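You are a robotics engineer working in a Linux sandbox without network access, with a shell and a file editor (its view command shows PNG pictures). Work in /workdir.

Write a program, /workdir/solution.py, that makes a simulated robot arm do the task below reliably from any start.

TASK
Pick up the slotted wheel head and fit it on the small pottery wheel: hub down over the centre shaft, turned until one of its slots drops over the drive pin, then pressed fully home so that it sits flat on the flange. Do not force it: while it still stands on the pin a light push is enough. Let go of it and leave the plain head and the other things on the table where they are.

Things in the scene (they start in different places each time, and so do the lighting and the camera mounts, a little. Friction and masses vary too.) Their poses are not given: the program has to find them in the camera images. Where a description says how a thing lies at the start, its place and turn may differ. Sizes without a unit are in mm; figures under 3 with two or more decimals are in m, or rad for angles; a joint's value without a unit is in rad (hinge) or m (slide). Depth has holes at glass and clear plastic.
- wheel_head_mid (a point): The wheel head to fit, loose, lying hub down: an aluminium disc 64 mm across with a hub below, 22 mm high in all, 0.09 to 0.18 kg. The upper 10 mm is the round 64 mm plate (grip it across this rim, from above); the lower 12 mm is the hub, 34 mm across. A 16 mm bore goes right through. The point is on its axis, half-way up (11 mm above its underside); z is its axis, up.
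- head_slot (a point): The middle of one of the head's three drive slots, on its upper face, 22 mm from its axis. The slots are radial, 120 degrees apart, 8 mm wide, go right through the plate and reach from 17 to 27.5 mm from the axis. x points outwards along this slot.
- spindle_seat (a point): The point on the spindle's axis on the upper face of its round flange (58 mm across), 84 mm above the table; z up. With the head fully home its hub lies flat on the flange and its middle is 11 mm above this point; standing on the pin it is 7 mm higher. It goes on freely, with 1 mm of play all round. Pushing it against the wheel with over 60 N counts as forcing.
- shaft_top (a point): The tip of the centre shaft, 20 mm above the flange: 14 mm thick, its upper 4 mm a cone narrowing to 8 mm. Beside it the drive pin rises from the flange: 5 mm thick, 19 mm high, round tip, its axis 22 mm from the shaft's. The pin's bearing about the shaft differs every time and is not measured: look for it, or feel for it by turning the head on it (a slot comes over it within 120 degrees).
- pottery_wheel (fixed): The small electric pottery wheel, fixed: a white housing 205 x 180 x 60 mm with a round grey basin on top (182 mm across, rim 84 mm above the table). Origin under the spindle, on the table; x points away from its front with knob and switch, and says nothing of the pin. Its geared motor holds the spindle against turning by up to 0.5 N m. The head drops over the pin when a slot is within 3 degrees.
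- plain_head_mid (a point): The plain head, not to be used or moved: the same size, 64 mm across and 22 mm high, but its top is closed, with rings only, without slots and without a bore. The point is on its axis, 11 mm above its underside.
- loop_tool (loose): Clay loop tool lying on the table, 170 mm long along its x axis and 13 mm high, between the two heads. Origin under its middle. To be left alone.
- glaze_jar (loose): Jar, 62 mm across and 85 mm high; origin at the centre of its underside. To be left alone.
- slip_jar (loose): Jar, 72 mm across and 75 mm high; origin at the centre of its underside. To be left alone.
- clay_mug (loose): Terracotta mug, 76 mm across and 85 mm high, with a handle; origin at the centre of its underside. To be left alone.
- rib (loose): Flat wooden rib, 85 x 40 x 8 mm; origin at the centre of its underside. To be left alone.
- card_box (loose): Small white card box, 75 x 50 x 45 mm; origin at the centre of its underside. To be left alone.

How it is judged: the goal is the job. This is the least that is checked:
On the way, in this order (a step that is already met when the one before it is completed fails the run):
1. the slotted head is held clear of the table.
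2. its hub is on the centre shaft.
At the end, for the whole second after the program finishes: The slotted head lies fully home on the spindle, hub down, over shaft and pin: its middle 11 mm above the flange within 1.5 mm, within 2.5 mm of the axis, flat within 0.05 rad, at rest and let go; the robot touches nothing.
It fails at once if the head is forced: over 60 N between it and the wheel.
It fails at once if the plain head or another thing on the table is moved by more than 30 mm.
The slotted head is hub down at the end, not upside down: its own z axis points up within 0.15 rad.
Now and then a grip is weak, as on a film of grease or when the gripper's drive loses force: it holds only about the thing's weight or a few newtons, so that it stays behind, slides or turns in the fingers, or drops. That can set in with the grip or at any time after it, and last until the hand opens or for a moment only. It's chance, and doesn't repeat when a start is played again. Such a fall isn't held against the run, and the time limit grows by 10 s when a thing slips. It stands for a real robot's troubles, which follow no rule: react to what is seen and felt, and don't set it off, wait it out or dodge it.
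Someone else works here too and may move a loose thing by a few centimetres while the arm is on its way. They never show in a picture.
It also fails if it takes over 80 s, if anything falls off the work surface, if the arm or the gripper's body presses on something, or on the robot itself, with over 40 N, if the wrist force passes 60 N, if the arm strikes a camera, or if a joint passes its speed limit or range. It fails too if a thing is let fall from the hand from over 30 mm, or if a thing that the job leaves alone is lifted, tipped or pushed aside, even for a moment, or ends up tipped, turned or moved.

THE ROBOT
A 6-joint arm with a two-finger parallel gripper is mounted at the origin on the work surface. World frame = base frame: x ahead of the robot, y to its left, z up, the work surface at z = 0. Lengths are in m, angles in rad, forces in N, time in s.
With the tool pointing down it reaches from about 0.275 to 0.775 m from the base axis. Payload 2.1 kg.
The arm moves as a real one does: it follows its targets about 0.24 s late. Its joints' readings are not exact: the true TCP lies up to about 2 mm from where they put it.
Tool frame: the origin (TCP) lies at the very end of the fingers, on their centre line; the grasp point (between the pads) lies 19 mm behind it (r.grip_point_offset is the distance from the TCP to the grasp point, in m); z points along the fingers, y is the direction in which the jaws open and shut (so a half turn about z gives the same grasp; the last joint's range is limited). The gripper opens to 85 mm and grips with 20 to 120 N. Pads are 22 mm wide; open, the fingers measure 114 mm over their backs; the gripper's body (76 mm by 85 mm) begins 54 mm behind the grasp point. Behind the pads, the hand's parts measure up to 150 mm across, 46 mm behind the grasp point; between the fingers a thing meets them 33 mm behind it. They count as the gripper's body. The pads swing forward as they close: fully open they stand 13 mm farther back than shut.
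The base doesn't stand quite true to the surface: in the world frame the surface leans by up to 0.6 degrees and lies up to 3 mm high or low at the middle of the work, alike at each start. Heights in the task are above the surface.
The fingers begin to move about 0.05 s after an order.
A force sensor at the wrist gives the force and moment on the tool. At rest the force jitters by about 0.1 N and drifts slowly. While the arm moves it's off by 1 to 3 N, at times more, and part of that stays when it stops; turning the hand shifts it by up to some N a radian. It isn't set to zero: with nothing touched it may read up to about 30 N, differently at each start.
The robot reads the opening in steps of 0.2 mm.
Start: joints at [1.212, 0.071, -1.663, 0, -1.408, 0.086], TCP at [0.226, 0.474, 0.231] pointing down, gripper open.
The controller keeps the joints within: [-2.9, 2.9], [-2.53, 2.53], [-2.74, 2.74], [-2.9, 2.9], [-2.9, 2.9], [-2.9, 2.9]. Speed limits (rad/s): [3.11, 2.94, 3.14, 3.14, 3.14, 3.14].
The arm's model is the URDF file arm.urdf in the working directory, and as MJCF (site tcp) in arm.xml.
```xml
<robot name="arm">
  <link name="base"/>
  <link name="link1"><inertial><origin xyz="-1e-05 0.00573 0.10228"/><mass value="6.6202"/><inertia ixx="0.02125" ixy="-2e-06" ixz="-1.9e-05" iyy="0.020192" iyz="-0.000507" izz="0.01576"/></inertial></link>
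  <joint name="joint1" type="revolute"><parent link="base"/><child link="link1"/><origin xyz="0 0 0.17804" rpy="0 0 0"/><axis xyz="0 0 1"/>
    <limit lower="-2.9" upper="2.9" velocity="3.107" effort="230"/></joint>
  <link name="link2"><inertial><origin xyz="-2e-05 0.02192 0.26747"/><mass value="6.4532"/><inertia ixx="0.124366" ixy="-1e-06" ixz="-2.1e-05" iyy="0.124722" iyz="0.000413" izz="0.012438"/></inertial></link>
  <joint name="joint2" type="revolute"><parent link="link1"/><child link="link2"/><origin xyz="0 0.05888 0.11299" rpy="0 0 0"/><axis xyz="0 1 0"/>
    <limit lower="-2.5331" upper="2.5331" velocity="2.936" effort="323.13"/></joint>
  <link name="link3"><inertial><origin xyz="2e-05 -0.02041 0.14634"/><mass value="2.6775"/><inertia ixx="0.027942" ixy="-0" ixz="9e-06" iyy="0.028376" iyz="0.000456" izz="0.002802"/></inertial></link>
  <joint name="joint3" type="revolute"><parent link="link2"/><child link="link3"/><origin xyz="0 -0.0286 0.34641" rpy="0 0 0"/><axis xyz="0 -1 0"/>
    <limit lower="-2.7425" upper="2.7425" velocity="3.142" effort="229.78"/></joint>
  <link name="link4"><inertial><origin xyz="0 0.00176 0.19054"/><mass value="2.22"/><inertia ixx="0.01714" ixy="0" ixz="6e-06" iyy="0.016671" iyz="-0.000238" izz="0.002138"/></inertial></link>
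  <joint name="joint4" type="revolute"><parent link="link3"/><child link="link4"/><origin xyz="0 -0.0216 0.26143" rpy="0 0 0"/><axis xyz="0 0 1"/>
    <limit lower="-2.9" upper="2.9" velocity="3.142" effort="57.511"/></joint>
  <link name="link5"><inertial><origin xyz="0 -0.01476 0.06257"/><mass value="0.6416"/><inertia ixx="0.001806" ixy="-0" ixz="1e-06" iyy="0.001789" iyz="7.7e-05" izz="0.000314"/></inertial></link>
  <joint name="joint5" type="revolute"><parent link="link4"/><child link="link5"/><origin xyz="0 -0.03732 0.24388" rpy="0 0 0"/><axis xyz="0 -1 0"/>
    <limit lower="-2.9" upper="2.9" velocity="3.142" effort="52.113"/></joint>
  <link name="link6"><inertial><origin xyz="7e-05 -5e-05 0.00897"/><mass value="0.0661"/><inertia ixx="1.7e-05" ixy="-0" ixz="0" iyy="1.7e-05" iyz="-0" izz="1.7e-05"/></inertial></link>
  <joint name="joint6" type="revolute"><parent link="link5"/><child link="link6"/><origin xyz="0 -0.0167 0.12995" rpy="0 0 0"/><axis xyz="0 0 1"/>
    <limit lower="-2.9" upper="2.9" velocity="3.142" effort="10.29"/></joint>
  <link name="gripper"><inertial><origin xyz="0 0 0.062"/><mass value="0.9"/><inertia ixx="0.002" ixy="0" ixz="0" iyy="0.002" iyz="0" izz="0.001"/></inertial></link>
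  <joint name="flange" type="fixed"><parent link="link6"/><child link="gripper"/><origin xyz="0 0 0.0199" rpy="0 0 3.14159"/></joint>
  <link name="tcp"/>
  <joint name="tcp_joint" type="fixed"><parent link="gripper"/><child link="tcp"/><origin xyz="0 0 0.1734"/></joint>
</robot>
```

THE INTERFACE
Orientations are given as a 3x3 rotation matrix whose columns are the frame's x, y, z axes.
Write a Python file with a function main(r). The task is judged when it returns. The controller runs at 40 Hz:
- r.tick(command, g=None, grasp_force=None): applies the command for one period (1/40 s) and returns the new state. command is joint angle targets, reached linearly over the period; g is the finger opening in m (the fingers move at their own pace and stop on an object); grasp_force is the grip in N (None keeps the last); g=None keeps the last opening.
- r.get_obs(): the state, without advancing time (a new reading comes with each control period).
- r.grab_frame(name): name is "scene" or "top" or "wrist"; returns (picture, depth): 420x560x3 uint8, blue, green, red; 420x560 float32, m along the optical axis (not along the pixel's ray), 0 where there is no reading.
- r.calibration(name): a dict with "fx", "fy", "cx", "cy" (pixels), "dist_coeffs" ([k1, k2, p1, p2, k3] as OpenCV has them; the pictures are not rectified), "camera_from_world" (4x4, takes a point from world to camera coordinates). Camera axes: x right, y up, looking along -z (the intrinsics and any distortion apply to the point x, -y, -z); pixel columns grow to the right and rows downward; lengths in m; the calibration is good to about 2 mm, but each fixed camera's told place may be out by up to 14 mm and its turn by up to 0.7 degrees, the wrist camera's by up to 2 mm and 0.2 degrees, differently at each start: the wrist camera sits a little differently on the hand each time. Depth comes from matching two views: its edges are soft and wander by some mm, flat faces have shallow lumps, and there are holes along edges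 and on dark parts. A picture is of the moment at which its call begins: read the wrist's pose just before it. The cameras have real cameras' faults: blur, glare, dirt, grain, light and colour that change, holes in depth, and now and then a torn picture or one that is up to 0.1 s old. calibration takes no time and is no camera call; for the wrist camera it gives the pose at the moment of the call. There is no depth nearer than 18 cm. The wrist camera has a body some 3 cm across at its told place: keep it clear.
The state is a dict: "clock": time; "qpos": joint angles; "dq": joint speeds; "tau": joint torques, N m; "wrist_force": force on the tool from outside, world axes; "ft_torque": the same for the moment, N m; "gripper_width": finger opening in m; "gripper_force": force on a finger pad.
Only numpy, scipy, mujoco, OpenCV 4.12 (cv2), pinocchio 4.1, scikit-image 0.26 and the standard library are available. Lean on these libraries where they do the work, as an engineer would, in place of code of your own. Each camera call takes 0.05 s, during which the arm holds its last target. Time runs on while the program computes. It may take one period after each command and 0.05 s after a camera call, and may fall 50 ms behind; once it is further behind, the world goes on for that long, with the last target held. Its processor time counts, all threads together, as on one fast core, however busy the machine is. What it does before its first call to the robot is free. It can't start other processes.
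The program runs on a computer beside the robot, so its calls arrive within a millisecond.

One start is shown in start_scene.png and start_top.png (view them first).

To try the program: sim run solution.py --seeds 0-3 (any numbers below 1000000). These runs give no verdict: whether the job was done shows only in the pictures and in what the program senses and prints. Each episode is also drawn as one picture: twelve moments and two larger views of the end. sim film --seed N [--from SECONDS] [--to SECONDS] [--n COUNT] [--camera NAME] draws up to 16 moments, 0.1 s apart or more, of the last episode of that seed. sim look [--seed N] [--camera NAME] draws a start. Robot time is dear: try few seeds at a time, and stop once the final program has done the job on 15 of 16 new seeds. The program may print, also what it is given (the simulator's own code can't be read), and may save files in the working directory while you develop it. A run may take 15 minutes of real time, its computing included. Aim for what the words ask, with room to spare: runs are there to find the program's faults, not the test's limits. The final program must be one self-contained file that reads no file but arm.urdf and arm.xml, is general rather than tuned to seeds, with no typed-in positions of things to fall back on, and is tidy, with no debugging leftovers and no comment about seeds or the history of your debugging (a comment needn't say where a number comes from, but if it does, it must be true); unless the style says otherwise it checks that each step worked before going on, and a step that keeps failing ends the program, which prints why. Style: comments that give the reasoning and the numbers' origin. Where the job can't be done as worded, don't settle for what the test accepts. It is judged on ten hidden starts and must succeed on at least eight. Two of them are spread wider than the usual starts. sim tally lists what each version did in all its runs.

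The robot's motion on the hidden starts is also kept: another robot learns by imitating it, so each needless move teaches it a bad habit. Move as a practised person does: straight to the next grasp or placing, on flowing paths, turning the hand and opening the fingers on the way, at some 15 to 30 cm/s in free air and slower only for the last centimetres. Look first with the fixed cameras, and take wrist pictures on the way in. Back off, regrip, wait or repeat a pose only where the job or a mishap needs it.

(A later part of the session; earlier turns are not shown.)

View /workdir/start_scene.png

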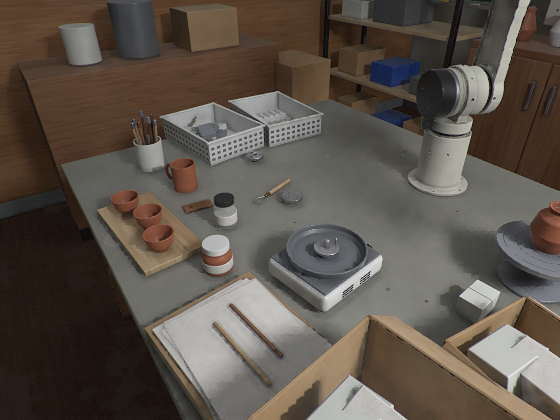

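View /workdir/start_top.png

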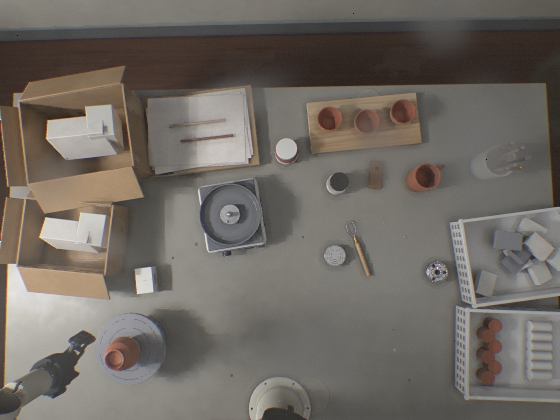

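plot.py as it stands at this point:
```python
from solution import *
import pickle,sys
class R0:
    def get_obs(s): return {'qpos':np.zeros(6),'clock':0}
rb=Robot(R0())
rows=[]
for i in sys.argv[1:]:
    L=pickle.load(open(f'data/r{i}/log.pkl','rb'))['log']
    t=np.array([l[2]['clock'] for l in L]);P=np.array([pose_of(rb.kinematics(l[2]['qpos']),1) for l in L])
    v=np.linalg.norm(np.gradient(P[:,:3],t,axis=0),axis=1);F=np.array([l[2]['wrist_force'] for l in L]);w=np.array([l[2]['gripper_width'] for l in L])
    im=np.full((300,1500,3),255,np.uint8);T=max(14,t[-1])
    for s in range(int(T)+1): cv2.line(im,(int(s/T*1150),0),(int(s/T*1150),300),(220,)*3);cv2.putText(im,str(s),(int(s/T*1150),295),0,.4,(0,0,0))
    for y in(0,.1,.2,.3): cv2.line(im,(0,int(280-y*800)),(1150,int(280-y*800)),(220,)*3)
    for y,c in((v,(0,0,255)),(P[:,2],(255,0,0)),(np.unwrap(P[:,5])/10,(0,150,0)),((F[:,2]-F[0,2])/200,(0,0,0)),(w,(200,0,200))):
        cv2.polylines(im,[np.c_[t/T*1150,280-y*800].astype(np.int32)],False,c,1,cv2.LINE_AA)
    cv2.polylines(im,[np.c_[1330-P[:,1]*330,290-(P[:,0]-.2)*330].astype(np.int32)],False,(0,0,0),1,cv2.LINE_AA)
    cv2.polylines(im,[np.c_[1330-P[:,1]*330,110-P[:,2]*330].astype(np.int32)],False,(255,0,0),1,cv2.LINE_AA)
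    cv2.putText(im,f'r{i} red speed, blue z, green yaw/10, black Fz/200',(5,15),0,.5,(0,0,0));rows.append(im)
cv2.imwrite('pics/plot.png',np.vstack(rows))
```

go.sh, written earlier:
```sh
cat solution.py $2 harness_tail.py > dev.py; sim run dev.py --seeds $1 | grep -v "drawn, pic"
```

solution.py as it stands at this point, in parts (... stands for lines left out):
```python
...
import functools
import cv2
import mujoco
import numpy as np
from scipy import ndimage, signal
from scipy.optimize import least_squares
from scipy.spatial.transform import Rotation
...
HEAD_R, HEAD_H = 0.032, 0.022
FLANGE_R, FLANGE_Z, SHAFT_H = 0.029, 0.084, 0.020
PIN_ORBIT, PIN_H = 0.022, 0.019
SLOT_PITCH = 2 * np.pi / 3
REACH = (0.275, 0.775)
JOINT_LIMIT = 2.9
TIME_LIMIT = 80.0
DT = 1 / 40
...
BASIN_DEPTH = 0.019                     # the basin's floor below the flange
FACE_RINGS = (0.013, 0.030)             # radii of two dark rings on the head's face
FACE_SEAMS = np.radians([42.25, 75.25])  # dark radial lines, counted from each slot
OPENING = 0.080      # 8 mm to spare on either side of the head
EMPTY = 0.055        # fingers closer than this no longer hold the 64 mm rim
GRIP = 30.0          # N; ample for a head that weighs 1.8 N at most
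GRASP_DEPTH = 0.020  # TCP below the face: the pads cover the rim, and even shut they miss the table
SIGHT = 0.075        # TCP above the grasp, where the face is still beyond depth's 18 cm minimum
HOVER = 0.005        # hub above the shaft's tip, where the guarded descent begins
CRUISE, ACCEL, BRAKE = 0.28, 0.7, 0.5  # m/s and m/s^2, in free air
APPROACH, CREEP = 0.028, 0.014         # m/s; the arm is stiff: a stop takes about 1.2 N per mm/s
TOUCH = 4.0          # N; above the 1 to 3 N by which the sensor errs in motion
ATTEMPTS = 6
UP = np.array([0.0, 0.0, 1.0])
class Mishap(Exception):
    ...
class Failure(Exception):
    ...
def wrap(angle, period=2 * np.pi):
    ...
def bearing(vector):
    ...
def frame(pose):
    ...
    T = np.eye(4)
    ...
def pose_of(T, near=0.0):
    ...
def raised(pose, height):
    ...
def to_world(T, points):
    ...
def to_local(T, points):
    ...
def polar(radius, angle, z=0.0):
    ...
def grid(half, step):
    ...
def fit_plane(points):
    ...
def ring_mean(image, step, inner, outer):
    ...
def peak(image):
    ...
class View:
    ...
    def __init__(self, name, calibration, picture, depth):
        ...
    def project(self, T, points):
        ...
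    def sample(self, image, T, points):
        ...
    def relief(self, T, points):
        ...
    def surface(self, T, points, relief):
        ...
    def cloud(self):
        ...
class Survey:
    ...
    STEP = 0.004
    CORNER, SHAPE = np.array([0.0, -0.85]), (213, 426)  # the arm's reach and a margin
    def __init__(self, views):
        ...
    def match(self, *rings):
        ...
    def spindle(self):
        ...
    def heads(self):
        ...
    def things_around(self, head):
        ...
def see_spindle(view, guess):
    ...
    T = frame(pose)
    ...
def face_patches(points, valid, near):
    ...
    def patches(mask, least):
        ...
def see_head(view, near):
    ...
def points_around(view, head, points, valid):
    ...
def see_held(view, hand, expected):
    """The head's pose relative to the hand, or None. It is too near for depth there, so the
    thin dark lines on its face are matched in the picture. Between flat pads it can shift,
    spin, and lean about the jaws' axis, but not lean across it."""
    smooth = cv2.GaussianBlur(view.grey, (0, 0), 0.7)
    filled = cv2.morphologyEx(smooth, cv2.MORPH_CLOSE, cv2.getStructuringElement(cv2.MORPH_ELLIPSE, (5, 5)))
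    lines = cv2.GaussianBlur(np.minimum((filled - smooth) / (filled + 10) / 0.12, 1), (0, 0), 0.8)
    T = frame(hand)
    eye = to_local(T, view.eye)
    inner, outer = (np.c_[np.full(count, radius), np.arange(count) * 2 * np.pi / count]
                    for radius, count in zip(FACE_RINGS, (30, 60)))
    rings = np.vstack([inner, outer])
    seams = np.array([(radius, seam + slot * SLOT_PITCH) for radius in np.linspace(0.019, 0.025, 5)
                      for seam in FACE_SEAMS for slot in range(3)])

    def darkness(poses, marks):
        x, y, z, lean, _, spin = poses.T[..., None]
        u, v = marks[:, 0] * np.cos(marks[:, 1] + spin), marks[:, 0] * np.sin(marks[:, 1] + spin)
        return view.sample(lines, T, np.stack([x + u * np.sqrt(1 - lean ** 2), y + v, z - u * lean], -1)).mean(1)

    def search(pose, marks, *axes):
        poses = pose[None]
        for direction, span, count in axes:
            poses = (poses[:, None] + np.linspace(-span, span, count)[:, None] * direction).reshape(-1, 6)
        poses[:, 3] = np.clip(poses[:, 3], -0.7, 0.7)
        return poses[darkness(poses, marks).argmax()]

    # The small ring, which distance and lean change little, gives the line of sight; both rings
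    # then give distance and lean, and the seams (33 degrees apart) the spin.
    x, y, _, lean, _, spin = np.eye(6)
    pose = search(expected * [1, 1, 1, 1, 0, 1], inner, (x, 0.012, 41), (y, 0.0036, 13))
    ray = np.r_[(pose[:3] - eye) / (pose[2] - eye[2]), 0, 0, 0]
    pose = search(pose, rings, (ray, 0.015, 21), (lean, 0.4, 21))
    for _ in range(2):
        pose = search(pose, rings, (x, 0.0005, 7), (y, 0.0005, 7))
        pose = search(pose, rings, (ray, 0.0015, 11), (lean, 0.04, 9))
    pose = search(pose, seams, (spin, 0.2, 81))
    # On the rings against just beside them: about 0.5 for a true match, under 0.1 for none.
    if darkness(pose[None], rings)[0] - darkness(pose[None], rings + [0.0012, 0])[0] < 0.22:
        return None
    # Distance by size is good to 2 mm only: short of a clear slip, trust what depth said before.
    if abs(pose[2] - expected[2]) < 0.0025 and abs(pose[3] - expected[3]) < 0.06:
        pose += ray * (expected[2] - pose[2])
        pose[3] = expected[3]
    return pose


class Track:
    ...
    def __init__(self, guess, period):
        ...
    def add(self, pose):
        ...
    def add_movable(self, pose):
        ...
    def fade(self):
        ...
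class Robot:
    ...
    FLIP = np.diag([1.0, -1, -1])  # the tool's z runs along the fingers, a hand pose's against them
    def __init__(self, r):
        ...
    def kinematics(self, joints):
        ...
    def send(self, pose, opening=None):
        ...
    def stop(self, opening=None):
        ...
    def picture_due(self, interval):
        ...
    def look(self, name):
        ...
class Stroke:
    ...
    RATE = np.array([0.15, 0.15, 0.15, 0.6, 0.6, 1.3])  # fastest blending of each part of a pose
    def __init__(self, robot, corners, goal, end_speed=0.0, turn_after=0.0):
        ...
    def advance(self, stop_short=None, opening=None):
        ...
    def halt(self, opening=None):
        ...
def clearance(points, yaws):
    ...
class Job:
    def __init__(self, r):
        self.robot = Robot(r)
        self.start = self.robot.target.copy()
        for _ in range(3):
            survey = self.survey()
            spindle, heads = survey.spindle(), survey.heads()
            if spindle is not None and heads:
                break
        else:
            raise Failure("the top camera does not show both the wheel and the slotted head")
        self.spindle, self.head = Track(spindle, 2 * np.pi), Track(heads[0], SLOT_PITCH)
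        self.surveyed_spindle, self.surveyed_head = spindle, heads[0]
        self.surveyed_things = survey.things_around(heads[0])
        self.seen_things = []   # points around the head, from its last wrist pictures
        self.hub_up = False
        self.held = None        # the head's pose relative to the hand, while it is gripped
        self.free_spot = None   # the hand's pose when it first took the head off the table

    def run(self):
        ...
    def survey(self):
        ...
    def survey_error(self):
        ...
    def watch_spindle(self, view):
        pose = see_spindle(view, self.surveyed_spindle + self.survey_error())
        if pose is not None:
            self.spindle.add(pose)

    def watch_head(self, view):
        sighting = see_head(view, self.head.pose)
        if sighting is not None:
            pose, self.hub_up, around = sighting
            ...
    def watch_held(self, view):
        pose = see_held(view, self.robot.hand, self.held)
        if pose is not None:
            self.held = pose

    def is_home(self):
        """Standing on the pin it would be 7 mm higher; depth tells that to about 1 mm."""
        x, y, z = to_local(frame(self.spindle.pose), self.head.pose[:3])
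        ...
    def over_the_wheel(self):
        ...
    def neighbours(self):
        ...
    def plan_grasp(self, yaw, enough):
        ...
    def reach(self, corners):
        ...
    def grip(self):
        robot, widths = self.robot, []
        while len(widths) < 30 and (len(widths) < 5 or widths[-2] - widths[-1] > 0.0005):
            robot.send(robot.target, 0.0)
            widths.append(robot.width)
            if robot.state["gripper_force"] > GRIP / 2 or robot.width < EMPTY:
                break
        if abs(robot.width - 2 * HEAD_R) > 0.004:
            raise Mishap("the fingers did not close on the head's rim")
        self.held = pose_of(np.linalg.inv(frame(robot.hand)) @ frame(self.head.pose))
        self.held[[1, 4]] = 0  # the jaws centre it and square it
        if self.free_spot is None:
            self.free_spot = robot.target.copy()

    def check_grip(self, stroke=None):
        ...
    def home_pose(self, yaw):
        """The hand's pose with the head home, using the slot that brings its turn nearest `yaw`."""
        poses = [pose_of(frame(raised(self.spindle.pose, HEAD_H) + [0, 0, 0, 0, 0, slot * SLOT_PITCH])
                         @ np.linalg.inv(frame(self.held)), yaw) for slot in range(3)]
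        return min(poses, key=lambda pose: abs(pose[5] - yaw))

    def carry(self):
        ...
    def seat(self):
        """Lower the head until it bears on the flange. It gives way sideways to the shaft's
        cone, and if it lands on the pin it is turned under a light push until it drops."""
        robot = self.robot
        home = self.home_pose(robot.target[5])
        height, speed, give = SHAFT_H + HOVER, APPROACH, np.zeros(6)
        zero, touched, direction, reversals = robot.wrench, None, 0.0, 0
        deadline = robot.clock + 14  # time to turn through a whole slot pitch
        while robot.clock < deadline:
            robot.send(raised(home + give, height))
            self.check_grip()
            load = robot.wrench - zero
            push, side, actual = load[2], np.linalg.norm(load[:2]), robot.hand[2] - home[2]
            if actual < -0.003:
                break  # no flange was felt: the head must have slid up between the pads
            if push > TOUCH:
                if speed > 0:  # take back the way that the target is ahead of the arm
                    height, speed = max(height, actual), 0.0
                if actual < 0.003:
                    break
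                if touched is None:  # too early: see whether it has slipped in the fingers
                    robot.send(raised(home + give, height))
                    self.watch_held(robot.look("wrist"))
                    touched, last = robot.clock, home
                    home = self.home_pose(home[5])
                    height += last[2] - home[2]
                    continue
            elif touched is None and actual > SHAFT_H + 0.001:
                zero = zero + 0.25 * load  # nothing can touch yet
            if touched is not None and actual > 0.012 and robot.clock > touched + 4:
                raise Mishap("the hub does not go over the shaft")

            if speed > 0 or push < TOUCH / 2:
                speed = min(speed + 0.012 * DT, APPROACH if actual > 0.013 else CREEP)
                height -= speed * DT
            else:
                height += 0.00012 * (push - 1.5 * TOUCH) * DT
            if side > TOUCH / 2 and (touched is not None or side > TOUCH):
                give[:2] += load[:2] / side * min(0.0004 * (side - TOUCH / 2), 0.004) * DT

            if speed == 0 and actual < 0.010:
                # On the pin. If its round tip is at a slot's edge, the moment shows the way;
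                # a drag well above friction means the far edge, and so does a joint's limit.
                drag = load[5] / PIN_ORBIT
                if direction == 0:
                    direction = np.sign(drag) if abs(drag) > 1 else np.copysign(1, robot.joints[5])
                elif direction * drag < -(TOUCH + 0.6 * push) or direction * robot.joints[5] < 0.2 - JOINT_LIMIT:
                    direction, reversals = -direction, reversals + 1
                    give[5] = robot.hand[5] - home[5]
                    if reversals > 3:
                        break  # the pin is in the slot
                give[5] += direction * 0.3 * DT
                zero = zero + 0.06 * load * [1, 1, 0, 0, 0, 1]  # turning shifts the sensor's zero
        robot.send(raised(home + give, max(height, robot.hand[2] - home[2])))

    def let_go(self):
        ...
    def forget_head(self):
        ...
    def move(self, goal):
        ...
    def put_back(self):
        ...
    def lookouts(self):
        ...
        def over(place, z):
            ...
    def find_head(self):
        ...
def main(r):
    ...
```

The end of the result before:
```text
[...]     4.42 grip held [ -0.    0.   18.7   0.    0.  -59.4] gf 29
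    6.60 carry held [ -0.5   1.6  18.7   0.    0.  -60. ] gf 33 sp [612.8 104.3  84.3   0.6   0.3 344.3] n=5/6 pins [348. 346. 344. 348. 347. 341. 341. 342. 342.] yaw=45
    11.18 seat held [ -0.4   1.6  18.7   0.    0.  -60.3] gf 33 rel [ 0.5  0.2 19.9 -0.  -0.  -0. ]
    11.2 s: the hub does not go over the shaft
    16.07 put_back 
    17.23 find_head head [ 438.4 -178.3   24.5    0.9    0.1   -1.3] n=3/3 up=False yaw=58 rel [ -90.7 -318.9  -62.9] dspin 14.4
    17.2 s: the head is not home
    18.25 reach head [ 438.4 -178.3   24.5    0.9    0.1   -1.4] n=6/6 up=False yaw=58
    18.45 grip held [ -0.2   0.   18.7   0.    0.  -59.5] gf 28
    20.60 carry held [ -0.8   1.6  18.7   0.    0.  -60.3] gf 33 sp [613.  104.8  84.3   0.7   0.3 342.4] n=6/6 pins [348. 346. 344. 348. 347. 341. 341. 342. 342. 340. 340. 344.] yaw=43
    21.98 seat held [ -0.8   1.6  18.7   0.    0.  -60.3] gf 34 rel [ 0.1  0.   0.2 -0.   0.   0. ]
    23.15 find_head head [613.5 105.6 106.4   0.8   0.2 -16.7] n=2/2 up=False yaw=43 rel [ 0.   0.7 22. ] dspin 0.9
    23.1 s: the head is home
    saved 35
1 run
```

```bash
cd /workdir; rm -rf data/r? data/r1? data/r2? data/r3? data/fly0; bash go.sh 20-27 | cut -c1-190; python3 plot.py 0 1 2 3 4 5 6 7
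```

View /workdir/pics/plot.png

```text
seed 20: ran (11.67 s)
  peaks (forces smoothed over 0.04 s; joint_speed as a share of its limit): {'wrist_N': 16.31, 'joint_speed': 0.27}; upsets: ['wheel_head was moved 26 mm at 3.3 s']
  printed:
    4.80 reach head [ 378.8 -367.8   27.5    0.8    0.2  -10.3] n=4/6 up=False yaw=74
    5.00 grip held [  0.3   0.   18.7  -0.    0.  -84.6] gf 29
    7.83 carry held [ -0.7   0.2  18.7  -0.    0.  -84.6] gf 33 sp [547.3 135.1  86.7   0.8   0.5 328.6] n=5/6 pins [328. 332. 330. 330. 333. 334. 328. 328. 328. 326.] yaw=53
    9.20 seat held [ -0.7   0.2  18.7  -0.    0.  -84.6] gf 35 rel [ 0.1  0.   0.3 -0.   0.  -0. ]
    10.38 find_head head [547.4 135.7 109.6   0.9   0.3 -31.5] n=2/2 up=False yaw=53 rel [-0.3  0.3 22.8] dspin -0.1
    10.4 s: the head is home
    saved 3
seed 21: ran (10.42 s)
  peaks (forces smoothed over 0.04 s; joint_speed as a share of its limit): {'wrist_N': 14.09, 'joint_speed': 0.49}
  printed:
    4.17 reach head [ 586.  -166.    25.2    0.6    0.    11.1] n=4/5 up=False yaw=123
    4.38 grip held [   0.3    0.    18.6   -0.1    0.  -112. ] gf 30
    6.55 carry held [  -1.     0.4   18.6   -0.1    0.  -113.2] gf 33 sp [596.2 152.4  86.6   0.5   0.1  23. ] n=5/6 pins [28. 21. 18. 23. 24. 24. 26. 20. 22. 24. 23.] yaw=136
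    7.95 seat held [  -1.     0.4   18.6   -0.1    0.  -113.2] gf 34 rel [ 0.1  0.  -0.1 -0.  -0.   0. ]
    9.12 find_head head [595.7 152.8 108.4   0.4   0.2  24. ] n=2/2 up=False yaw=136 rel [-0.6  0.6 21.8] dspin 1.0
    9.1 s: the head is home
    saved 0
seed 22: ran (11.35 s)
  peaks (forces smoothed over 0.04 s; joint_speed as a share of its limit): {'wrist_N': 13.52, 'joint_speed': 0.25}
  printed:
    4.70 reach head [ 619.7 -341.    23.9    0.8   -0.   -34.6] n=5/6 up=False yaw=85
    4.90 grip held [   0.2    0.    18.4   -0.     0.  -119.7] gf 30
    7.45 carry held [  -1.     0.    18.4   -0.     0.  -120.3] gf 33 sp [555.7 102.6  85.8   0.7   0.4 353.5] n=5/6 pins [354. 354. 354. 358. 358. 351. 352. 352.] yaw=114
    8.88 seat held [  -1.     0.    18.4   -0.     0.  -120.3] gf 34 rel [ 0.1 -0.1 -0.2 -0.   0.   0. ]
    10.05 find_head head [555.7 103.2 107.9   0.7   0.3  -5.7] n=2/2 up=False yaw=114 rel [-0.4  0.4 22.1] dspin 0.9
    10.1 s: the head is home
    saved 1
seed 23: ran (11.32 s)
  peaks (forces smoothed over 0.04 s; joint_speed as a share of its limit): {'wrist_N': 16.18, 'joint_speed': 0.22}; upsets: ['wheel_head was moved 27 mm at 3.1 s']
  printed:
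    4.60 reach head [ 510.4 -287.4   27.5    0.6    0.3   45.8] n=4/6 up=False yaw=78
    4.80 grip held [  0.1   0.   18.6  -0.    0.  -32.1] gf 29
    7.35 carry held [ -0.3   0.2  18.6  -0.    0.  -33.2] gf 33 sp [588.5 155.4  87.7   0.5   0.4  32.3] n=4/5 pins [32. 34. 32. 33. 36. 36. 29. 29. 30.] yaw=66
    8.72 seat held [ -0.3   0.2  18.6  -0.    0.  -33.2] gf 34 rel [ 0.1  0.   0.4 -0.   0.   0. ]
    10.03 find_head head [589.  155.8 109.5   0.5   0.4  32.4] n=2/3 up=False yaw=66 rel [ 0.4  0.1 21.8] dspin 0.1
    10.0 s: the head is home
    saved 2
seed 24: ran (10.45 s)
  peaks (forces smoothed over 0.04 s; joint_speed as a share of its limit): {'wrist_N': 15.81, 'joint_speed': 0.57}; upsets: ['wheel_head was moved 35 mm at 2.5 s']
  printed:
    4.33 reach head [ 533.6 -163.8   24.2    0.8    0.1  -16.7] n=5/6 up=False yaw=124
    4.53 grip held [   0.4    0.    18.6   -0.1    0.  -140.8] gf 30
    6.58 carry held [  -0.4    1.8   18.6   -0.1    0.  -142.3] gf 33 sp [551.8 130.8  85.4   0.5   0.1  22.4] n=4/6 pins [22. 23. 23. 24. 28. 30. 21. 22. 22. 22.] yaw=45
    7.97 seat held [  -0.4    1.8   18.6   -0.1    0.  -142.3] gf 34 rel [ 0.1  0.   0.  -0.  -0.   0. ]
    9.15 find_head head [552.5 131.3 107.2   0.6   0.1  23.6] n=2/2 up=False yaw=45 rel [ 0.7  0.3 21.8] dspin 1.2
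    9.2 s: the head is home
    saved 5
seed 25: ran (10.4 s)
  peaks (forces smoothed over 0.04 s; joint_speed as a share of its limit): {'wrist_N': 17.41, 'joint_speed': 0.52}
  printed:
    4.12 reach head [ 542.1 -189.6   25.6    0.9   -0.    -9. ] n=4/5 up=False yaw=93
    4.33 grip held [   0.1    0.    18.6   -0.     0.  -101.6] gf 29
    6.33 carry held [  -2.4    1.2   15.9    1.1    0.  -103. ] gf 33 sp [533.9  79.8  87.3   1.    0.1 177.1] n=5/6 pins [180. 176. 177. 176. 176. 176. 176. 178. 178. 176. 169.] yaw=40
    7.92 seat held [  -2.4    1.2   15.9    1.1    0.  -103. ] gf 34 rel [ 0.   0.  -2.8  0.   0.  -0. ]
    9.10 find_head head [535.1  81.4 108.9   0.5   0.3  57.9] n=2/2 up=False yaw=40 rel [-0.7 -1.6 21.7] dspin 0.8
    9.1 s: the head is home
    saved 4
seed 26: ran (11.92 s)
  peaks (forces smoothed over 0.04 s; joint_speed as a share of its limit): {'wrist_N': 13.93, 'joint_speed': 0.2}
  printed:
    4.90 reach head [ 424.9 -431.1   25.9    0.7    0.1   -8.4] n=5/6 up=False yaw=75
    5.10 grip held [  0.2   0.   18.7  -0.    0.  -83. ] gf 30
    8.05 carry held [ -0.9   0.4  18.7  -0.    0.  -83.6] gf 33 sp [567.7 106.1  85.4   0.8   0.4 123.4] n=5/6 pins [122. 124. 122. 123. 120. 122. 126. 126. 126. 124.] yaw=87
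    9.45 seat held [ -0.9   0.4  18.7  -0.    0.  -83.6] gf 34 rel [ 0.1 -0.   0.2 -0.   0.  -0. ]
    10.62 find_head head [567.5 106.9 107.6   0.9   0.5   3.9] n=2/2 up=False yaw=87 rel [ 0.9  0.1 22.3] dspin 0.5
    10.6 s: the head is home
    saved 7
seed 27: ran (10.97 s)
  peaks (forces smoothed over 0.04 s; joint_speed as a share of its limit): {'wrist_N': 13.91, 'joint_speed': 0.31}; upsets: ['wheel_head was moved 32 mm at 3.0 s']
  printed:
    4.55 reach head [ 589.8 -256.5   24.3    0.6    0.2  -17.6] n=4/5 up=False yaw=94
    4.75 grip held [   0.2    0.    18.6   -0.     0.  -111.6] gf 30
    7.10 carry held [  -0.9   -0.6   18.6   -0.     0.  -113.3] gf 33 sp [589.6 118.1  85.7   0.7  -0.  144.2] n=5/6 pins [148. 144. 146. 142. 142. 145. 144. 143. 144.] yaw=137
    8.50 seat held [  -0.9   -0.6   18.6   -0.     0.  -113.3] gf 34 rel [ 0.1 -0.  -0.1 -0.   0.   0. ]
    9.68 find_head head [589.4 119.  107.4   0.8   0.1  25.7] n=2/2 up=False yaw=138 rel [ 0.9 -0.5 21.7] dspin 1.4
    9.7 s: the head is home
    saved 6
8 run
```

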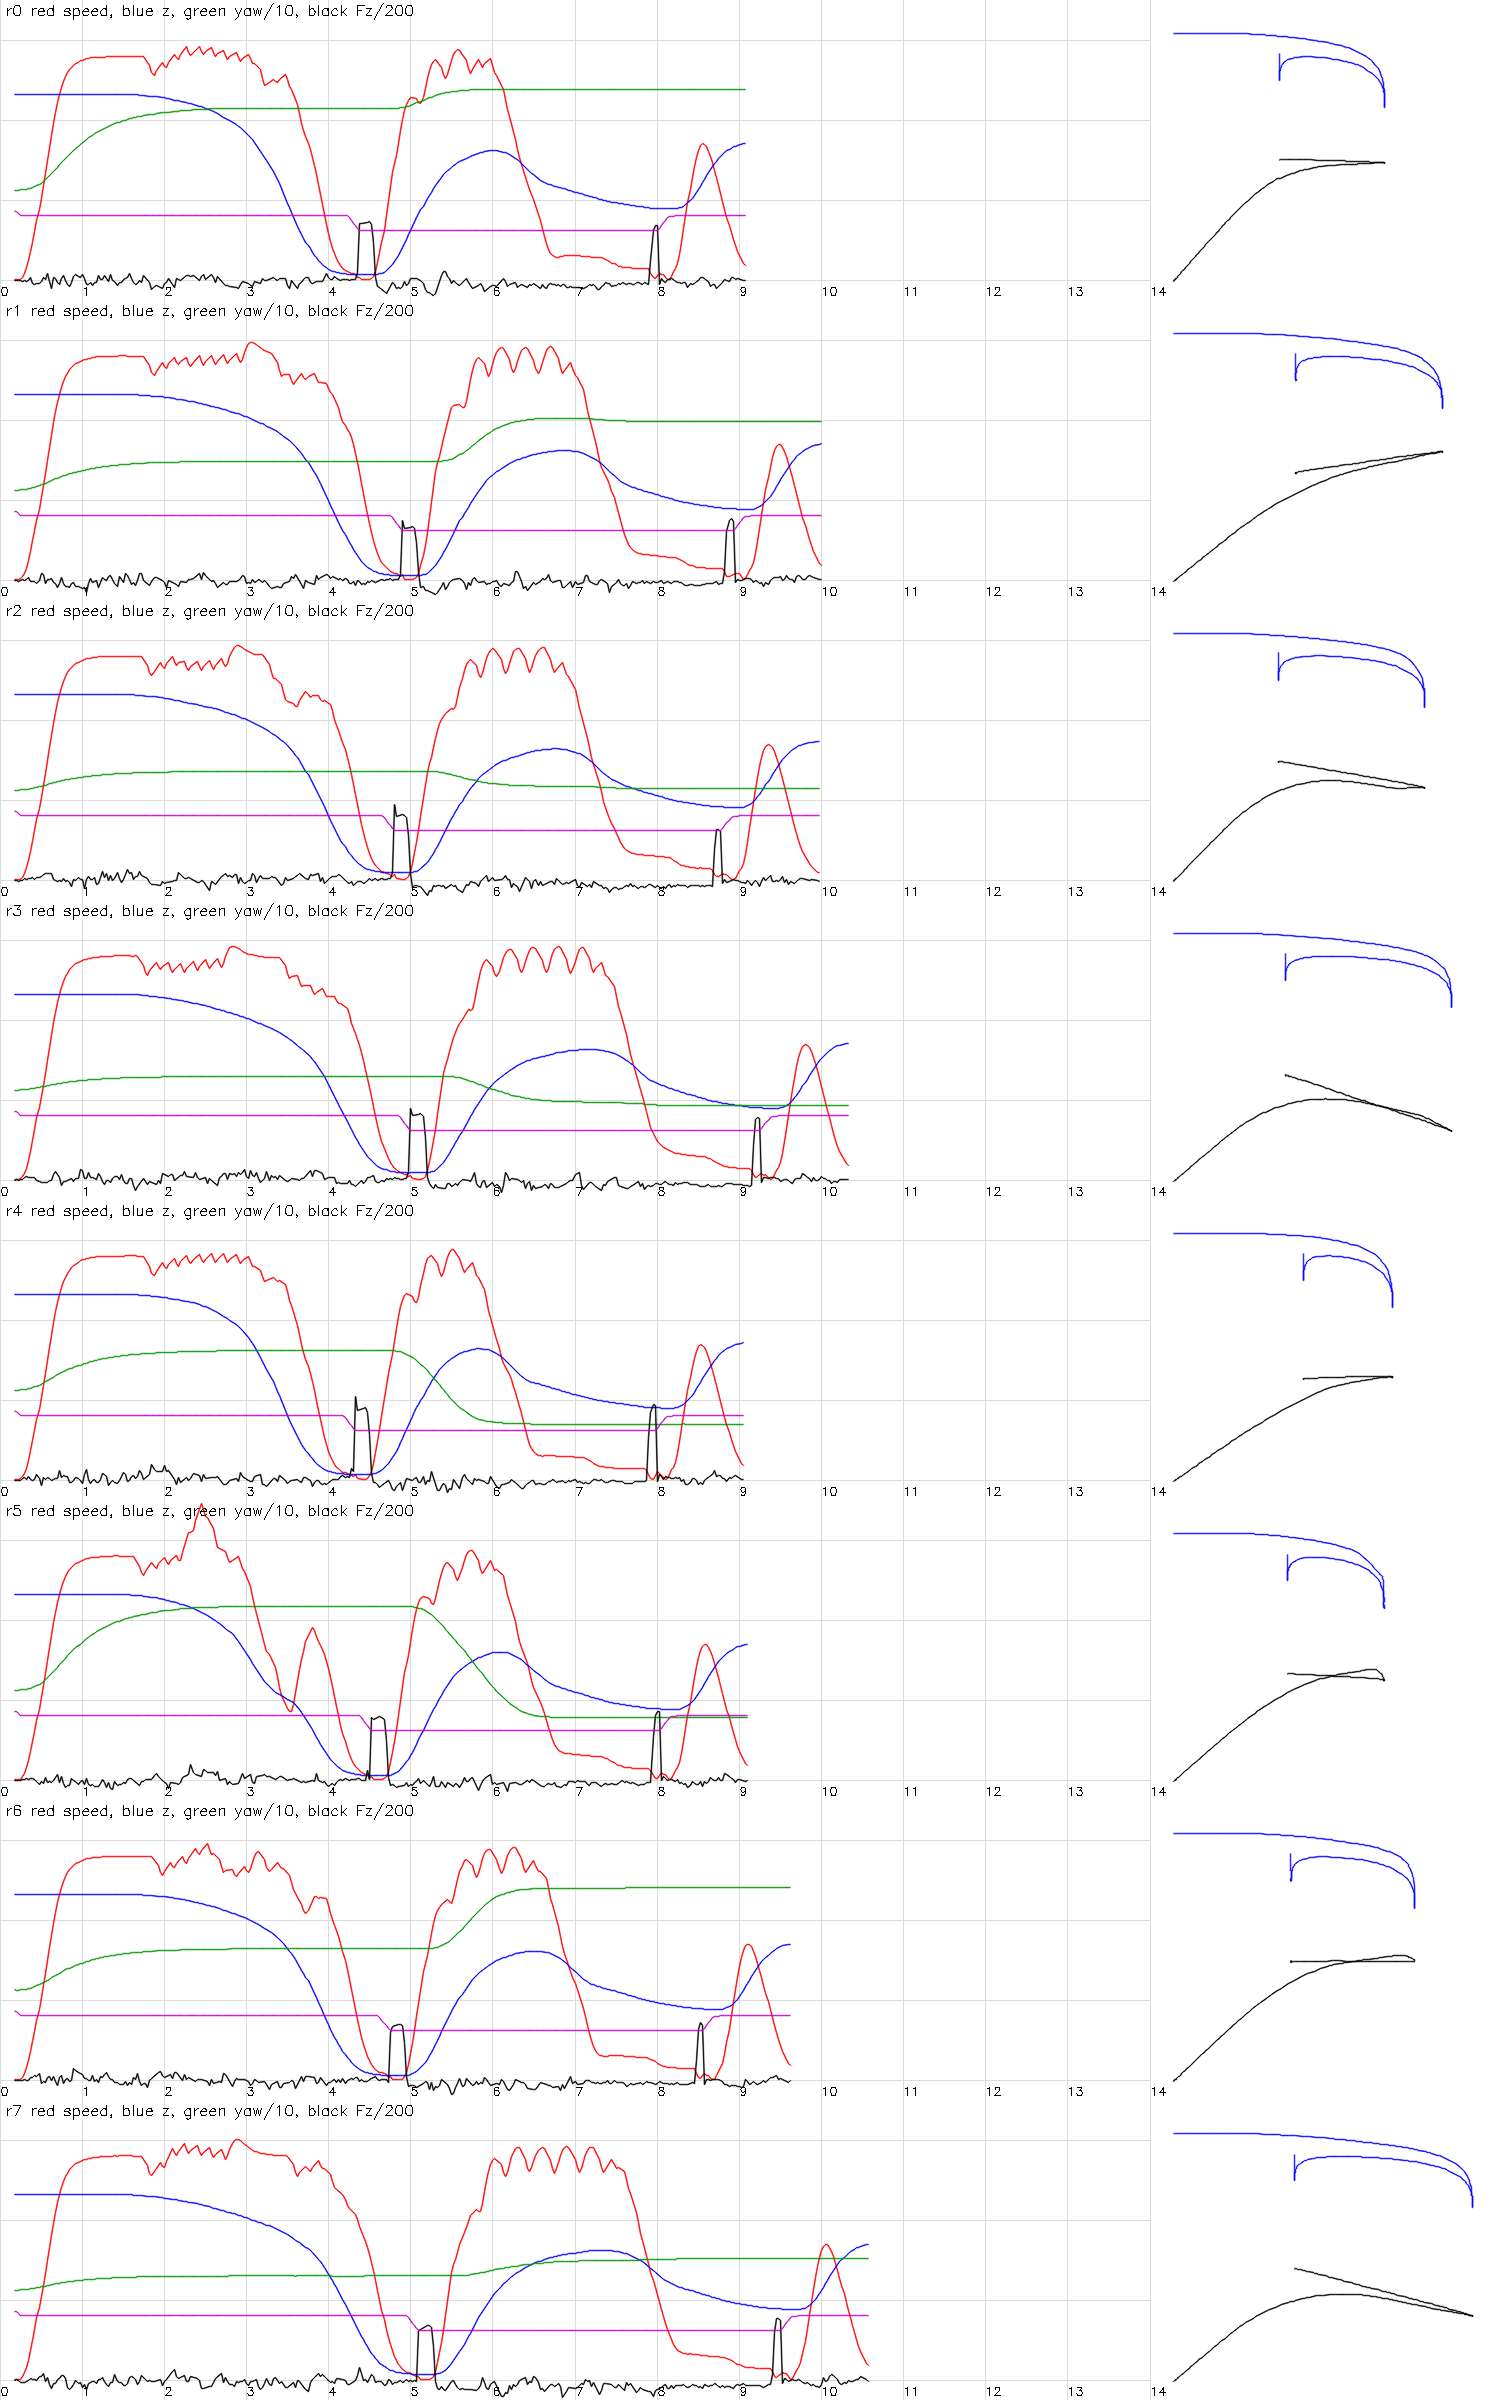

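```bash
cd /workdir; python3 - <<'E'
s=open('solution.py').read()
def rep(a,b,n=1):
    global s
    assert s.count(a)==n,(s.count(a),a)
    s=s.replace(a,b)
rep('''    pose = search(pose, seams, (spin, 0.2, 81))
''','''    if abs(pose[3] - expected[3]) < 0.05:  # within the noise: it has not tipped
        pose[3] = expected[3]
        pose = search(pose, rings, (ray, 0.0015, 11))
    pose = search(pose, seams, (spin, 0.2, 81))
''')
rep('''    if darkness(pose[None], rings)[0] - darkness(pose[None], rings + [0.0012, 0])[0] < 0.22:
        return None
    # Distance by size is good to 2 mm only: short of a clear slip, trust what depth said before.
    if abs(pose[2] - expected[2]) < 0.0025 and abs(pose[3] - expected[3]) < 0.06:
        pose += ray * (expected[2] - pose[2])
        pose[3] = expected[3]
    return pose
''','''    contrast = darkness(pose[None], rings)[0] - darkness(pose[None], rings + [0.0012, 0])[0]
    return pose if contrast > 0.22 else None
''')
rep('''        if pose is not None:
            self.held = pose
''','''        if pose is not None:
            if self.depth_error is None:
                # Depth and the rings' size disagree on the head's height by up to 3 mm. The
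                # flange is measured by depth too, so the same difference is allowed for there.
                self.depth_error = np.clip(self.held[2] - pose[2], -0.004, 0.004)
            self.held = pose
''')
rep('''        self.free_spot = None ''','''        self.depth_error = None  # how much too high depth puts things
        self.free_spot = None ''')
rep('''        poses = [pose_of(frame(raised(self.spindle.pose, HEAD_H) + [0, 0, 0, 0, 0, slot * SLOT_PITCH])
                         @ np.linalg.inv(frame(self.held)), yaw) for slot in range(3)]
''','''        head, to_hand = raised(self.spindle.pose, HEAD_H - (self.depth_error or 0)), np.linalg.inv(frame(self.held))
        poses = [pose_of(frame(head + [0, 0, 0, 0, 0, slot * SLOT_PITCH]) @ to_hand, yaw) for slot in range(3)]
''')
rep("if actual < -0.003:","if actual < -0.004:")
rep('''        self.held[[1, 4]] = 0  # the jaws centre it and square it
''','''        self.held[[1, 4]] = 0  # the jaws centre it and square it
        self.depth_error = None
''')
open('solution.py','w').write(s)
E
sed -n '/^# -* the job/,$p' solution.py; awk 'length>120' solution.py
```

```text
# -------------------------------------------------------------------------------------- the job

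class Job:
    def __init__(self, r):
        self.robot = Robot(r)
        self.start = self.robot.target.copy()
        for _ in range(3):
            survey = self.survey()
            spindle, heads = survey.spindle(), survey.heads()
            if spindle is not None and heads:
                break
        else:
            raise Failure("the top camera does not show both the wheel and the slotted head")
        self.spindle, self.head = Track(spindle, 2 * np.pi), Track(heads[0], SLOT_PITCH)
        self.surveyed_spindle, self.surveyed_head = spindle, heads[0]
        self.surveyed_things = survey.things_around(heads[0])
        self.seen_things = []   # points around the head, from its last wrist pictures
        self.hub_up = False
        self.held = None        # the head's pose relative to the hand, while it is gripped
        self.depth_error = None  # how much too high depth puts things
        self.free_spot = None   # the hand's pose when it first took the head off the table

    def run(self):
        corners = [self.over_the_wheel()]
        for _ in range(ATTEMPTS):
            try:
                self.reach(corners)
                self.grip()
                self.carry()
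                self.seat()
                self.let_go()
            except Mishap as mishap:
                print(f"{self.robot.clock:.1f} s: {mishap}")
                if self.held is not None:
                    self.put_back()
            self.find_head()
            if self.is_home():
                print(f"{self.robot.clock:.1f} s: the head is home")
                return
            print(f"{self.robot.clock:.1f} s: the head is not home")
            corners = []
        raise Failure(f"the head is not home after {ATTEMPTS} attempts")

    # What is seen

    def survey(self):
        return Survey([self.robot.look("top") for _ in range(3)])

    def survey_error(self):
        """What the top camera is out by, as the wrist camera's view of the spindle shows."""
        return (self.spindle.pose - self.surveyed_spindle) * [1, 1, 1, 1, 1, 0] * self.spindle.confirmed

    def watch_spindle(self, view):
        pose = see_spindle(view, self.surveyed_spindle + self.survey_error())
        if pose is not None:
            self.spindle.add(pose)

    def watch_head(self, view):
        sighting = see_head(view, self.head.pose)
        if sighting is not None:
            pose, self.hub_up, around = sighting
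            self.head.add_movable(pose)
            self.seen_things = self.seen_things[-1:] + [around]

    def watch_held(self, view):
        pose = see_held(view, self.robot.hand, self.held)
        if pose is not None:
            if self.depth_error is None:
                # Depth and the rings' size disagree on the head's height by up to 3 mm. The
                # flange is measured by depth too, so the same difference is allowed for there.
                self.depth_error = np.clip(self.held[2] - pose[2], -0.004, 0.004)
            self.held = pose

    def is_home(self):
        """Standing on the pin it would be 7 mm higher; depth tells that to about 1 mm."""
        x, y, z = to_local(frame(self.spindle.pose), self.head.pose[:3])
        lean = np.linalg.norm(self.head.pose[3:5] - self.spindle.pose[3:5])
        return not self.hub_up and np.hypot(x, y) < 0.005 and abs(z - HEAD_H) < 0.0025 and lean < 0.05

    # Fetching the head

    def over_the_wheel(self):
        """A corner that bends the first reach over the wheel, so the spindle is seen in passing.
        The hand stays as high as it starts until then: there is a tall vase under it."""
        spindle, start = self.spindle.pose[:2], self.start[:2]
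        line = self.head.pose[:2] - start
        aside = start + line * np.clip((spindle - start) @ line / (line @ line), 0, 1) - spindle
        return np.r_[spindle + aside * 0.03 / max(np.linalg.norm(aside), 0.03), self.start[2]], 0.5, 0.5

    def neighbours(self):
        """Points on the things beside the head, relative to its face."""
        head = self.head.pose * [1, 1, 1, 1, 1, 0]
        things = self.surveyed_things + self.survey_error()[:3]
        if self.seen_things:
            # The wrist camera shows low things better, but the fingers may hide a tall one.
            tall = things[self.surveyed_things[:, 2] > 0.035]
            things = np.vstack([tall] + [around + head[:3] for around in self.seen_things])
        things = to_local(frame(head), things)
        radius = np.hypot(*things[:, :2].T)
        things = things[(radius > HEAD_R + 0.003) & (radius < 0.1) & (things[:, 2] > 0.006 - HEAD_H)]
        return things[::len(things) // 800 + 1]

    def plan_grasp(self, yaw, enough):
        """The hand's pose for the grasp, and the height above it at which the hand is clear of
        head and neighbours. The head is round, so any turn will do: `yaw` is kept if it leaves
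        `enough` room, and else traded against room up to 25 mm."""
        things = self.neighbours()
        # Pointing down, the last joint stands at the place's bearing less the hand's turn.
        middle, span = bearing(self.head.pose), JOINT_LIMIT - 0.4
        yaw = np.clip(yaw, middle - span, middle + span)
        if clearance(things, np.array([yaw]))[0] < enough:
            yaws = middle + np.arange(-span, span, 0.1)
            crowding = np.maximum(1 - clearance(things, yaws) / 0.025, 0)
            yaw = yaws[np.argmin(np.abs(yaws - yaw) + 4 * crowding ** 2)]
        clear = min(things[:, 2].max(initial=0) + GRASP_DEPTH + 0.015, 0.11)
        return raised(np.r_[self.head.pose[:5], yaw], -GRASP_DEPTH), clear

    def reach(self, corners):
        """Come down around the head, following it with the wrist camera for as long as depth
        shows it, since someone may move it meanwhile."""
        robot = self.robot
        if self.hub_up:
            raise Failure("the head lies upside down, and this program cannot turn it over")
        # If the camera's side faces the wheel, the spindle will be in sight during the carry.
        yaw = bearing(self.spindle.pose - self.head.pose) if corners else robot.target[5]
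        goal, clear = self.plan_grasp(yaw, 0.025 if corners else 0.01)
        rise = np.clip(robot.target[2] - goal[2], max(clear, SIGHT), 0.16)
        stroke = Stroke(robot, corners + [(raised(goal, rise)[:3], 0.45, 1 - 0.06 / rise)], goal)
        deadline, zero = robot.clock + stroke.length / CRUISE + 5, robot.wrench
        # The fingers need 0.15 s to arrive, in which the hand covers most of the last 3 mm.
        while not (stroke.done and np.linalg.norm(robot.hand[:3] - stroke.goal[:3]) < 0.003):
            stroke.advance(None if self.head.confirmed and stroke.lined_up else max(clear, SIGHT), OPENING)
            hand = robot.hand
            above = hand[2] - stroke.goal[2]
            if np.linalg.norm((robot.wrench - zero)[:3]) > 3 * TOUCH:
                robot.stop()
                raise Mishap("the hand met something on the way to the head")
            if above > SIGHT:
                zero = zero + 0.1 * (robot.wrench - zero)  # the sensor's zero shifts as the hand turns
            if robot.clock > deadline:
                raise Mishap("the slotted head is not where it was expected")
            sees_spindle = corners and np.linalg.norm(hand[:2] - self.spindle.pose[:2]) < 0.17
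            sees_head = np.linalg.norm(hand[:2] - stroke.goal[:2]) < 0.17
            if (sees_spindle or sees_head) and above > SIGHT - 0.015 and robot.picture_due(0.15):
                view = robot.look("wrist")
                if sees_spindle:
                    self.watch_spindle(view)
                    if not self.head.poses:
                        self.head.pose = self.surveyed_head + self.survey_error()
                if sees_head:
                    self.watch_head(view)
                # Once down among the neighbours the hand must not sweep about.
                committed = stroke.left < clear - 0.005
                goal, clear = self.plan_grasp(stroke.goal[5], 0.001 if committed else 0.006)
                change = np.abs(goal - stroke.goal)
                if committed and (change[:2].max() > 0.012 or change[5] > 0.25):
                    robot.stop()
                    raise Mishap("things have moved, so the grasp must be planned afresh")
                stroke.goal = goal

    def grip(self):
        robot, widths = self.robot, []
        while len(widths) < 30 and (len(widths) < 5 or widths[-2] - widths[-1] > 0.0005):
            robot.send(robot.target, 0.0)
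            widths.append(robot.width)
            if robot.state["gripper_force"] > GRIP / 2 or robot.width < EMPTY:
                break
        if abs(robot.width - 2 * HEAD_R) > 0.004:
            raise Mishap("the fingers did not close on the head's rim")
        self.held = pose_of(np.linalg.inv(frame(robot.hand)) @ frame(self.head.pose))
        self.held[[1, 4]] = 0  # the jaws centre it and square it
        self.depth_error = None
        if self.free_spot is None:
            self.free_spot = robot.target.copy()

    def check_grip(self, stroke=None):
        """Once the head has slid out, the fingers close on nothing."""
        if self.robot.width < EMPTY:
            self.forget_head()
            if stroke is not None:
                stroke.halt(OPENING)
            else:
                self.robot.stop(OPENING)
            raise Mishap("the head slipped out of the fingers")

    # Fitting it

    def home_pose(self, yaw):
        """The hand's pose with the head home, using the slot that brings its turn nearest `yaw`."""
        head, to_hand = raised(self.spindle.pose, HEAD_H - (self.depth_error or 0)), np.linalg.inv(frame(self.held))
        poses = [pose_of(frame(head + [0, 0, 0, 0, 0, slot * SLOT_PITCH]) @ to_hand, yaw) for slot in range(3)]
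        return min(poses, key=lambda pose: abs(pose[5] - yaw))

    def carry(self):
        """Arch over to just above the shaft, turning a slot over the pin on the way."""
        robot = self.robot
        here, way = robot.target, self.spindle.pose - robot.target
        hover = lambda yaw: raised(self.home_pose(yaw), SHAFT_H + HOVER)
        distance = np.linalg.norm(way[:2])
        # Turn little, but keep the camera roughly in front and the last joint off its limit.
        facing = here[5] + wrap(bearing(way) - here[5]) if distance > 0.1 else here[5]
        yaw = np.clip(here[5], facing - 0.3, facing + 0.3)
        goal = hover(np.clip(yaw, bearing(self.spindle.pose) - 1.5, bearing(self.spindle.pose) + 1.5))
        # 130 mm clears the 85 mm jars; the top of the arch keeps the pin beyond depth's minimum.
        top = goal[:3] + 0.06 * UP
        arch = [(np.r_[here[:2], min(here[2] + 0.13, top[2])], 0.7, 0.5), (top, 0.5, 0.8)]
        on_shaft = distance < 0.005 and here[2] < goal[2] - 0.01
        stroke = Stroke(robot, [] if on_shaft else arch, goal, APPROACH, turn_after=0.05)
        # The camera's mounting error cancels between head and spindle if both are seen with
        # the hand turned alike, so the coming sightings are worth more than the earlier ones.
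        self.spindle.fade()
        while not stroke.done:
            stroke.advance(None if stroke.lined_up or on_shaft else 0.01)
            self.check_grip(stroke)
            near = np.linalg.norm(robot.hand[:2] - goal[:2]) < 0.16
            if robot.picture_due(0.15 if near else 0.3):
                view = robot.look("wrist")
                self.watch_held(view)
                if near:
                    self.watch_spindle(view)
                stroke.goal = hover(stroke.goal[5])
        if not self.spindle.confirmed:
            raise Mishap("the wrist camera did not find the spindle")

    def seat(self):
        """Lower the head until it bears on the flange. It gives way sideways to the shaft's
        cone, and if it lands on the pin it is turned under a light push until it drops."""
        robot = self.robot
        home = self.home_pose(robot.target[5])
        height, speed, give = SHAFT_H + HOVER, APPROACH, np.zeros(6)
        zero, touched, direction, reversals = robot.wrench, None, 0.0, 0
        deadline = robot.clock + 14  # time to turn through a whole slot pitch
        while robot.clock < deadline:
            robot.send(raised(home + give, height))
            self.check_grip()
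            load = robot.wrench - zero
            push, side, actual = load[2], np.linalg.norm(load[:2]), robot.hand[2] - home[2]
            if actual < -0.004:
                break  # no flange was felt: the head must have slid up between the pads
            if push > TOUCH:
                if speed > 0:  # take back the way that the target is ahead of the arm
                    height, speed = max(height, actual), 0.0
                if actual < 0.003:
                    break
                if touched is None:  # too early: see whether it has slipped in the fingers
                    robot.send(raised(home + give, height))
                    self.watch_held(robot.look("wrist"))
                    touched, last = robot.clock, home
                    home = self.home_pose(home[5])
                    height += last[2] - home[2]
                    continue
            elif touched is None and actual > SHAFT_H + 0.001:
                zero = zero + 0.25 * load  # nothing can touch yet
            if touched is not None and actual > 0.012 and robot.clock > touched + 4:
                raise Mishap("the hub does not go over the shaft")

            if speed > 0 or push < TOUCH / 2:
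                speed = min(speed + 0.012 * DT, APPROACH if actual > 0.013 else CREEP)
                height -= speed * DT
            else:
                height += 0.00012 * (push - 1.5 * TOUCH) * DT
            if side > TOUCH / 2 and (touched is not None or side > TOUCH):
                give[:2] += load[:2] / side * min(0.0004 * (side - TOUCH / 2), 0.004) * DT

            if speed == 0 and actual < 0.010:
                # On the pin. If its round tip is at a slot's edge, the moment shows the way;
                # a drag well above friction means the far edge, and so does a joint's limit.
                drag = load[5] / PIN_ORBIT
                if direction == 0:
                    direction = np.sign(drag) if abs(drag) > 1 else np.copysign(1, robot.joints[5])
                elif direction * drag < -(TOUCH + 0.6 * push) or direction * robot.joints[5] < 0.2 - JOINT_LIMIT:
                    direction, reversals = -direction, reversals + 1
                    give[5] = robot.hand[5] - home[5]
                    if reversals > 3:
                        break  # the pin is in the slot
                give[5] += direction * 0.3 * DT
                zero = zero + 0.06 * load * [1, 1, 0, 0, 0, 1]  # turning shifts the sensor's zero
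        robot.send(raised(home + give, max(height, robot.hand[2] - home[2])))

    def let_go(self):
        for _ in range(20):
            self.robot.send(self.robot.target, OPENING)
            if self.robot.width > 2 * HEAD_R + 0.004:
                self.forget_head()
                return
        raise Failure("the fingers do not open")

    # After an attempt

    def forget_head(self):
        """The head has left the hand: expect it below where it last was."""
        place = to_world(frame(self.robot.hand), self.held[:3])
        self.head, self.held = Track(np.r_[place, 0, 0, 0], SLOT_PITCH), None

    def move(self, goal):
        """A plain stroke that leaves and arrives along the fingers and crosses above the wheel."""
        here, height = self.robot.target, FLANGE_Z + 0.09
        corners = []
        if np.linalg.norm(goal[:2] - here[:2]) > 0.01:
            corners = [(raised(end, height - end[2])[:3], 0.5, 0.5) for end in (here, goal) if end[2] < height - 0.01]
        return Stroke(self.robot, corners, goal, turn_after=0.03)

    def put_back(self):
        """Stand the head where it came from, so that it can be seen and gripped afresh."""
        robot = self.robot
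        stroke = self.move(raised(self.free_spot, 0.04))
        while robot.width > EMPTY and np.linalg.norm(robot.hand[:3] - stroke.goal[:3]) > 0.003:
            stroke.advance()
        zero, lowest = robot.wrench, self.free_spot[2] - 0.003
        while robot.width > EMPTY and robot.hand[2] > lowest and robot.wrench[2] - zero[2] < TOUCH:
            robot.send(raised(robot.target, -1.5 * CREEP * DT))
        robot.stop()
        self.let_go()

    def lookouts(self):
        """Hand poses from which to look for the head, the likeliest first."""
        def over(place, z):
            yaw = self.robot.target[5]
            pose = np.r_[place[:2] - polar(0.03, yaw)[:2], z, 0, 0, yaw]  # the gripper hides what is behind
            pose[:2] *= np.clip(np.linalg.norm(pose[:2]), *REACH) / np.linalg.norm(pose[:2])
            return pose

        place, spindle = self.head.pose.copy(), self.spindle.pose
        on_spindle = np.linalg.norm(place[:2] - spindle[:2]) < 0.01
        if on_spindle or place[2] < 0.07:  # it cannot have gone far: straight up
            hand = self.robot.target.copy()
            hand[2] = max(hand[2], (spindle[2] if on_spindle else 0) + SIGHT + 0.012)
            yield hand
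        yield over(place, self.start[2])
        if 0.05 < np.linalg.norm(place[:2] - spindle[:2]) < 0.25:
            yield over(spindle, self.start[2])
        yield self.start  # out of the top camera's way
        for place in self.survey().heads()[:2]:
            self.head.pose = place + self.survey_error()
            yield over(self.head.pose, self.start[2])

    def find_head(self):
        """Draw back until the wrist camera shows where the head is now."""
        robot = self.robot
        self.head, self.seen_things = Track(self.head.pose, SLOT_PITCH), []
        for lookout in self.lookouts():
            stroke, pictures = self.move(lookout), 0
            while pictures < 4:
                stroke.advance(opening=OPENING)
                if np.linalg.norm(robot.hand[:3] - lookout[:3]) < 0.006 and robot.picture_due(0.1):
                    self.watch_head(robot.look("wrist"))
                    pictures += 1
                    if self.head.confirmed and (self.is_home() or pictures > 2):
                        return
        raise Failure("the slotted head cannot be found lying hub down")


def main(r):
    try:
        Job(r).run()
    except Failure as failure:
        print(f"Stopped: {failure}.")
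```

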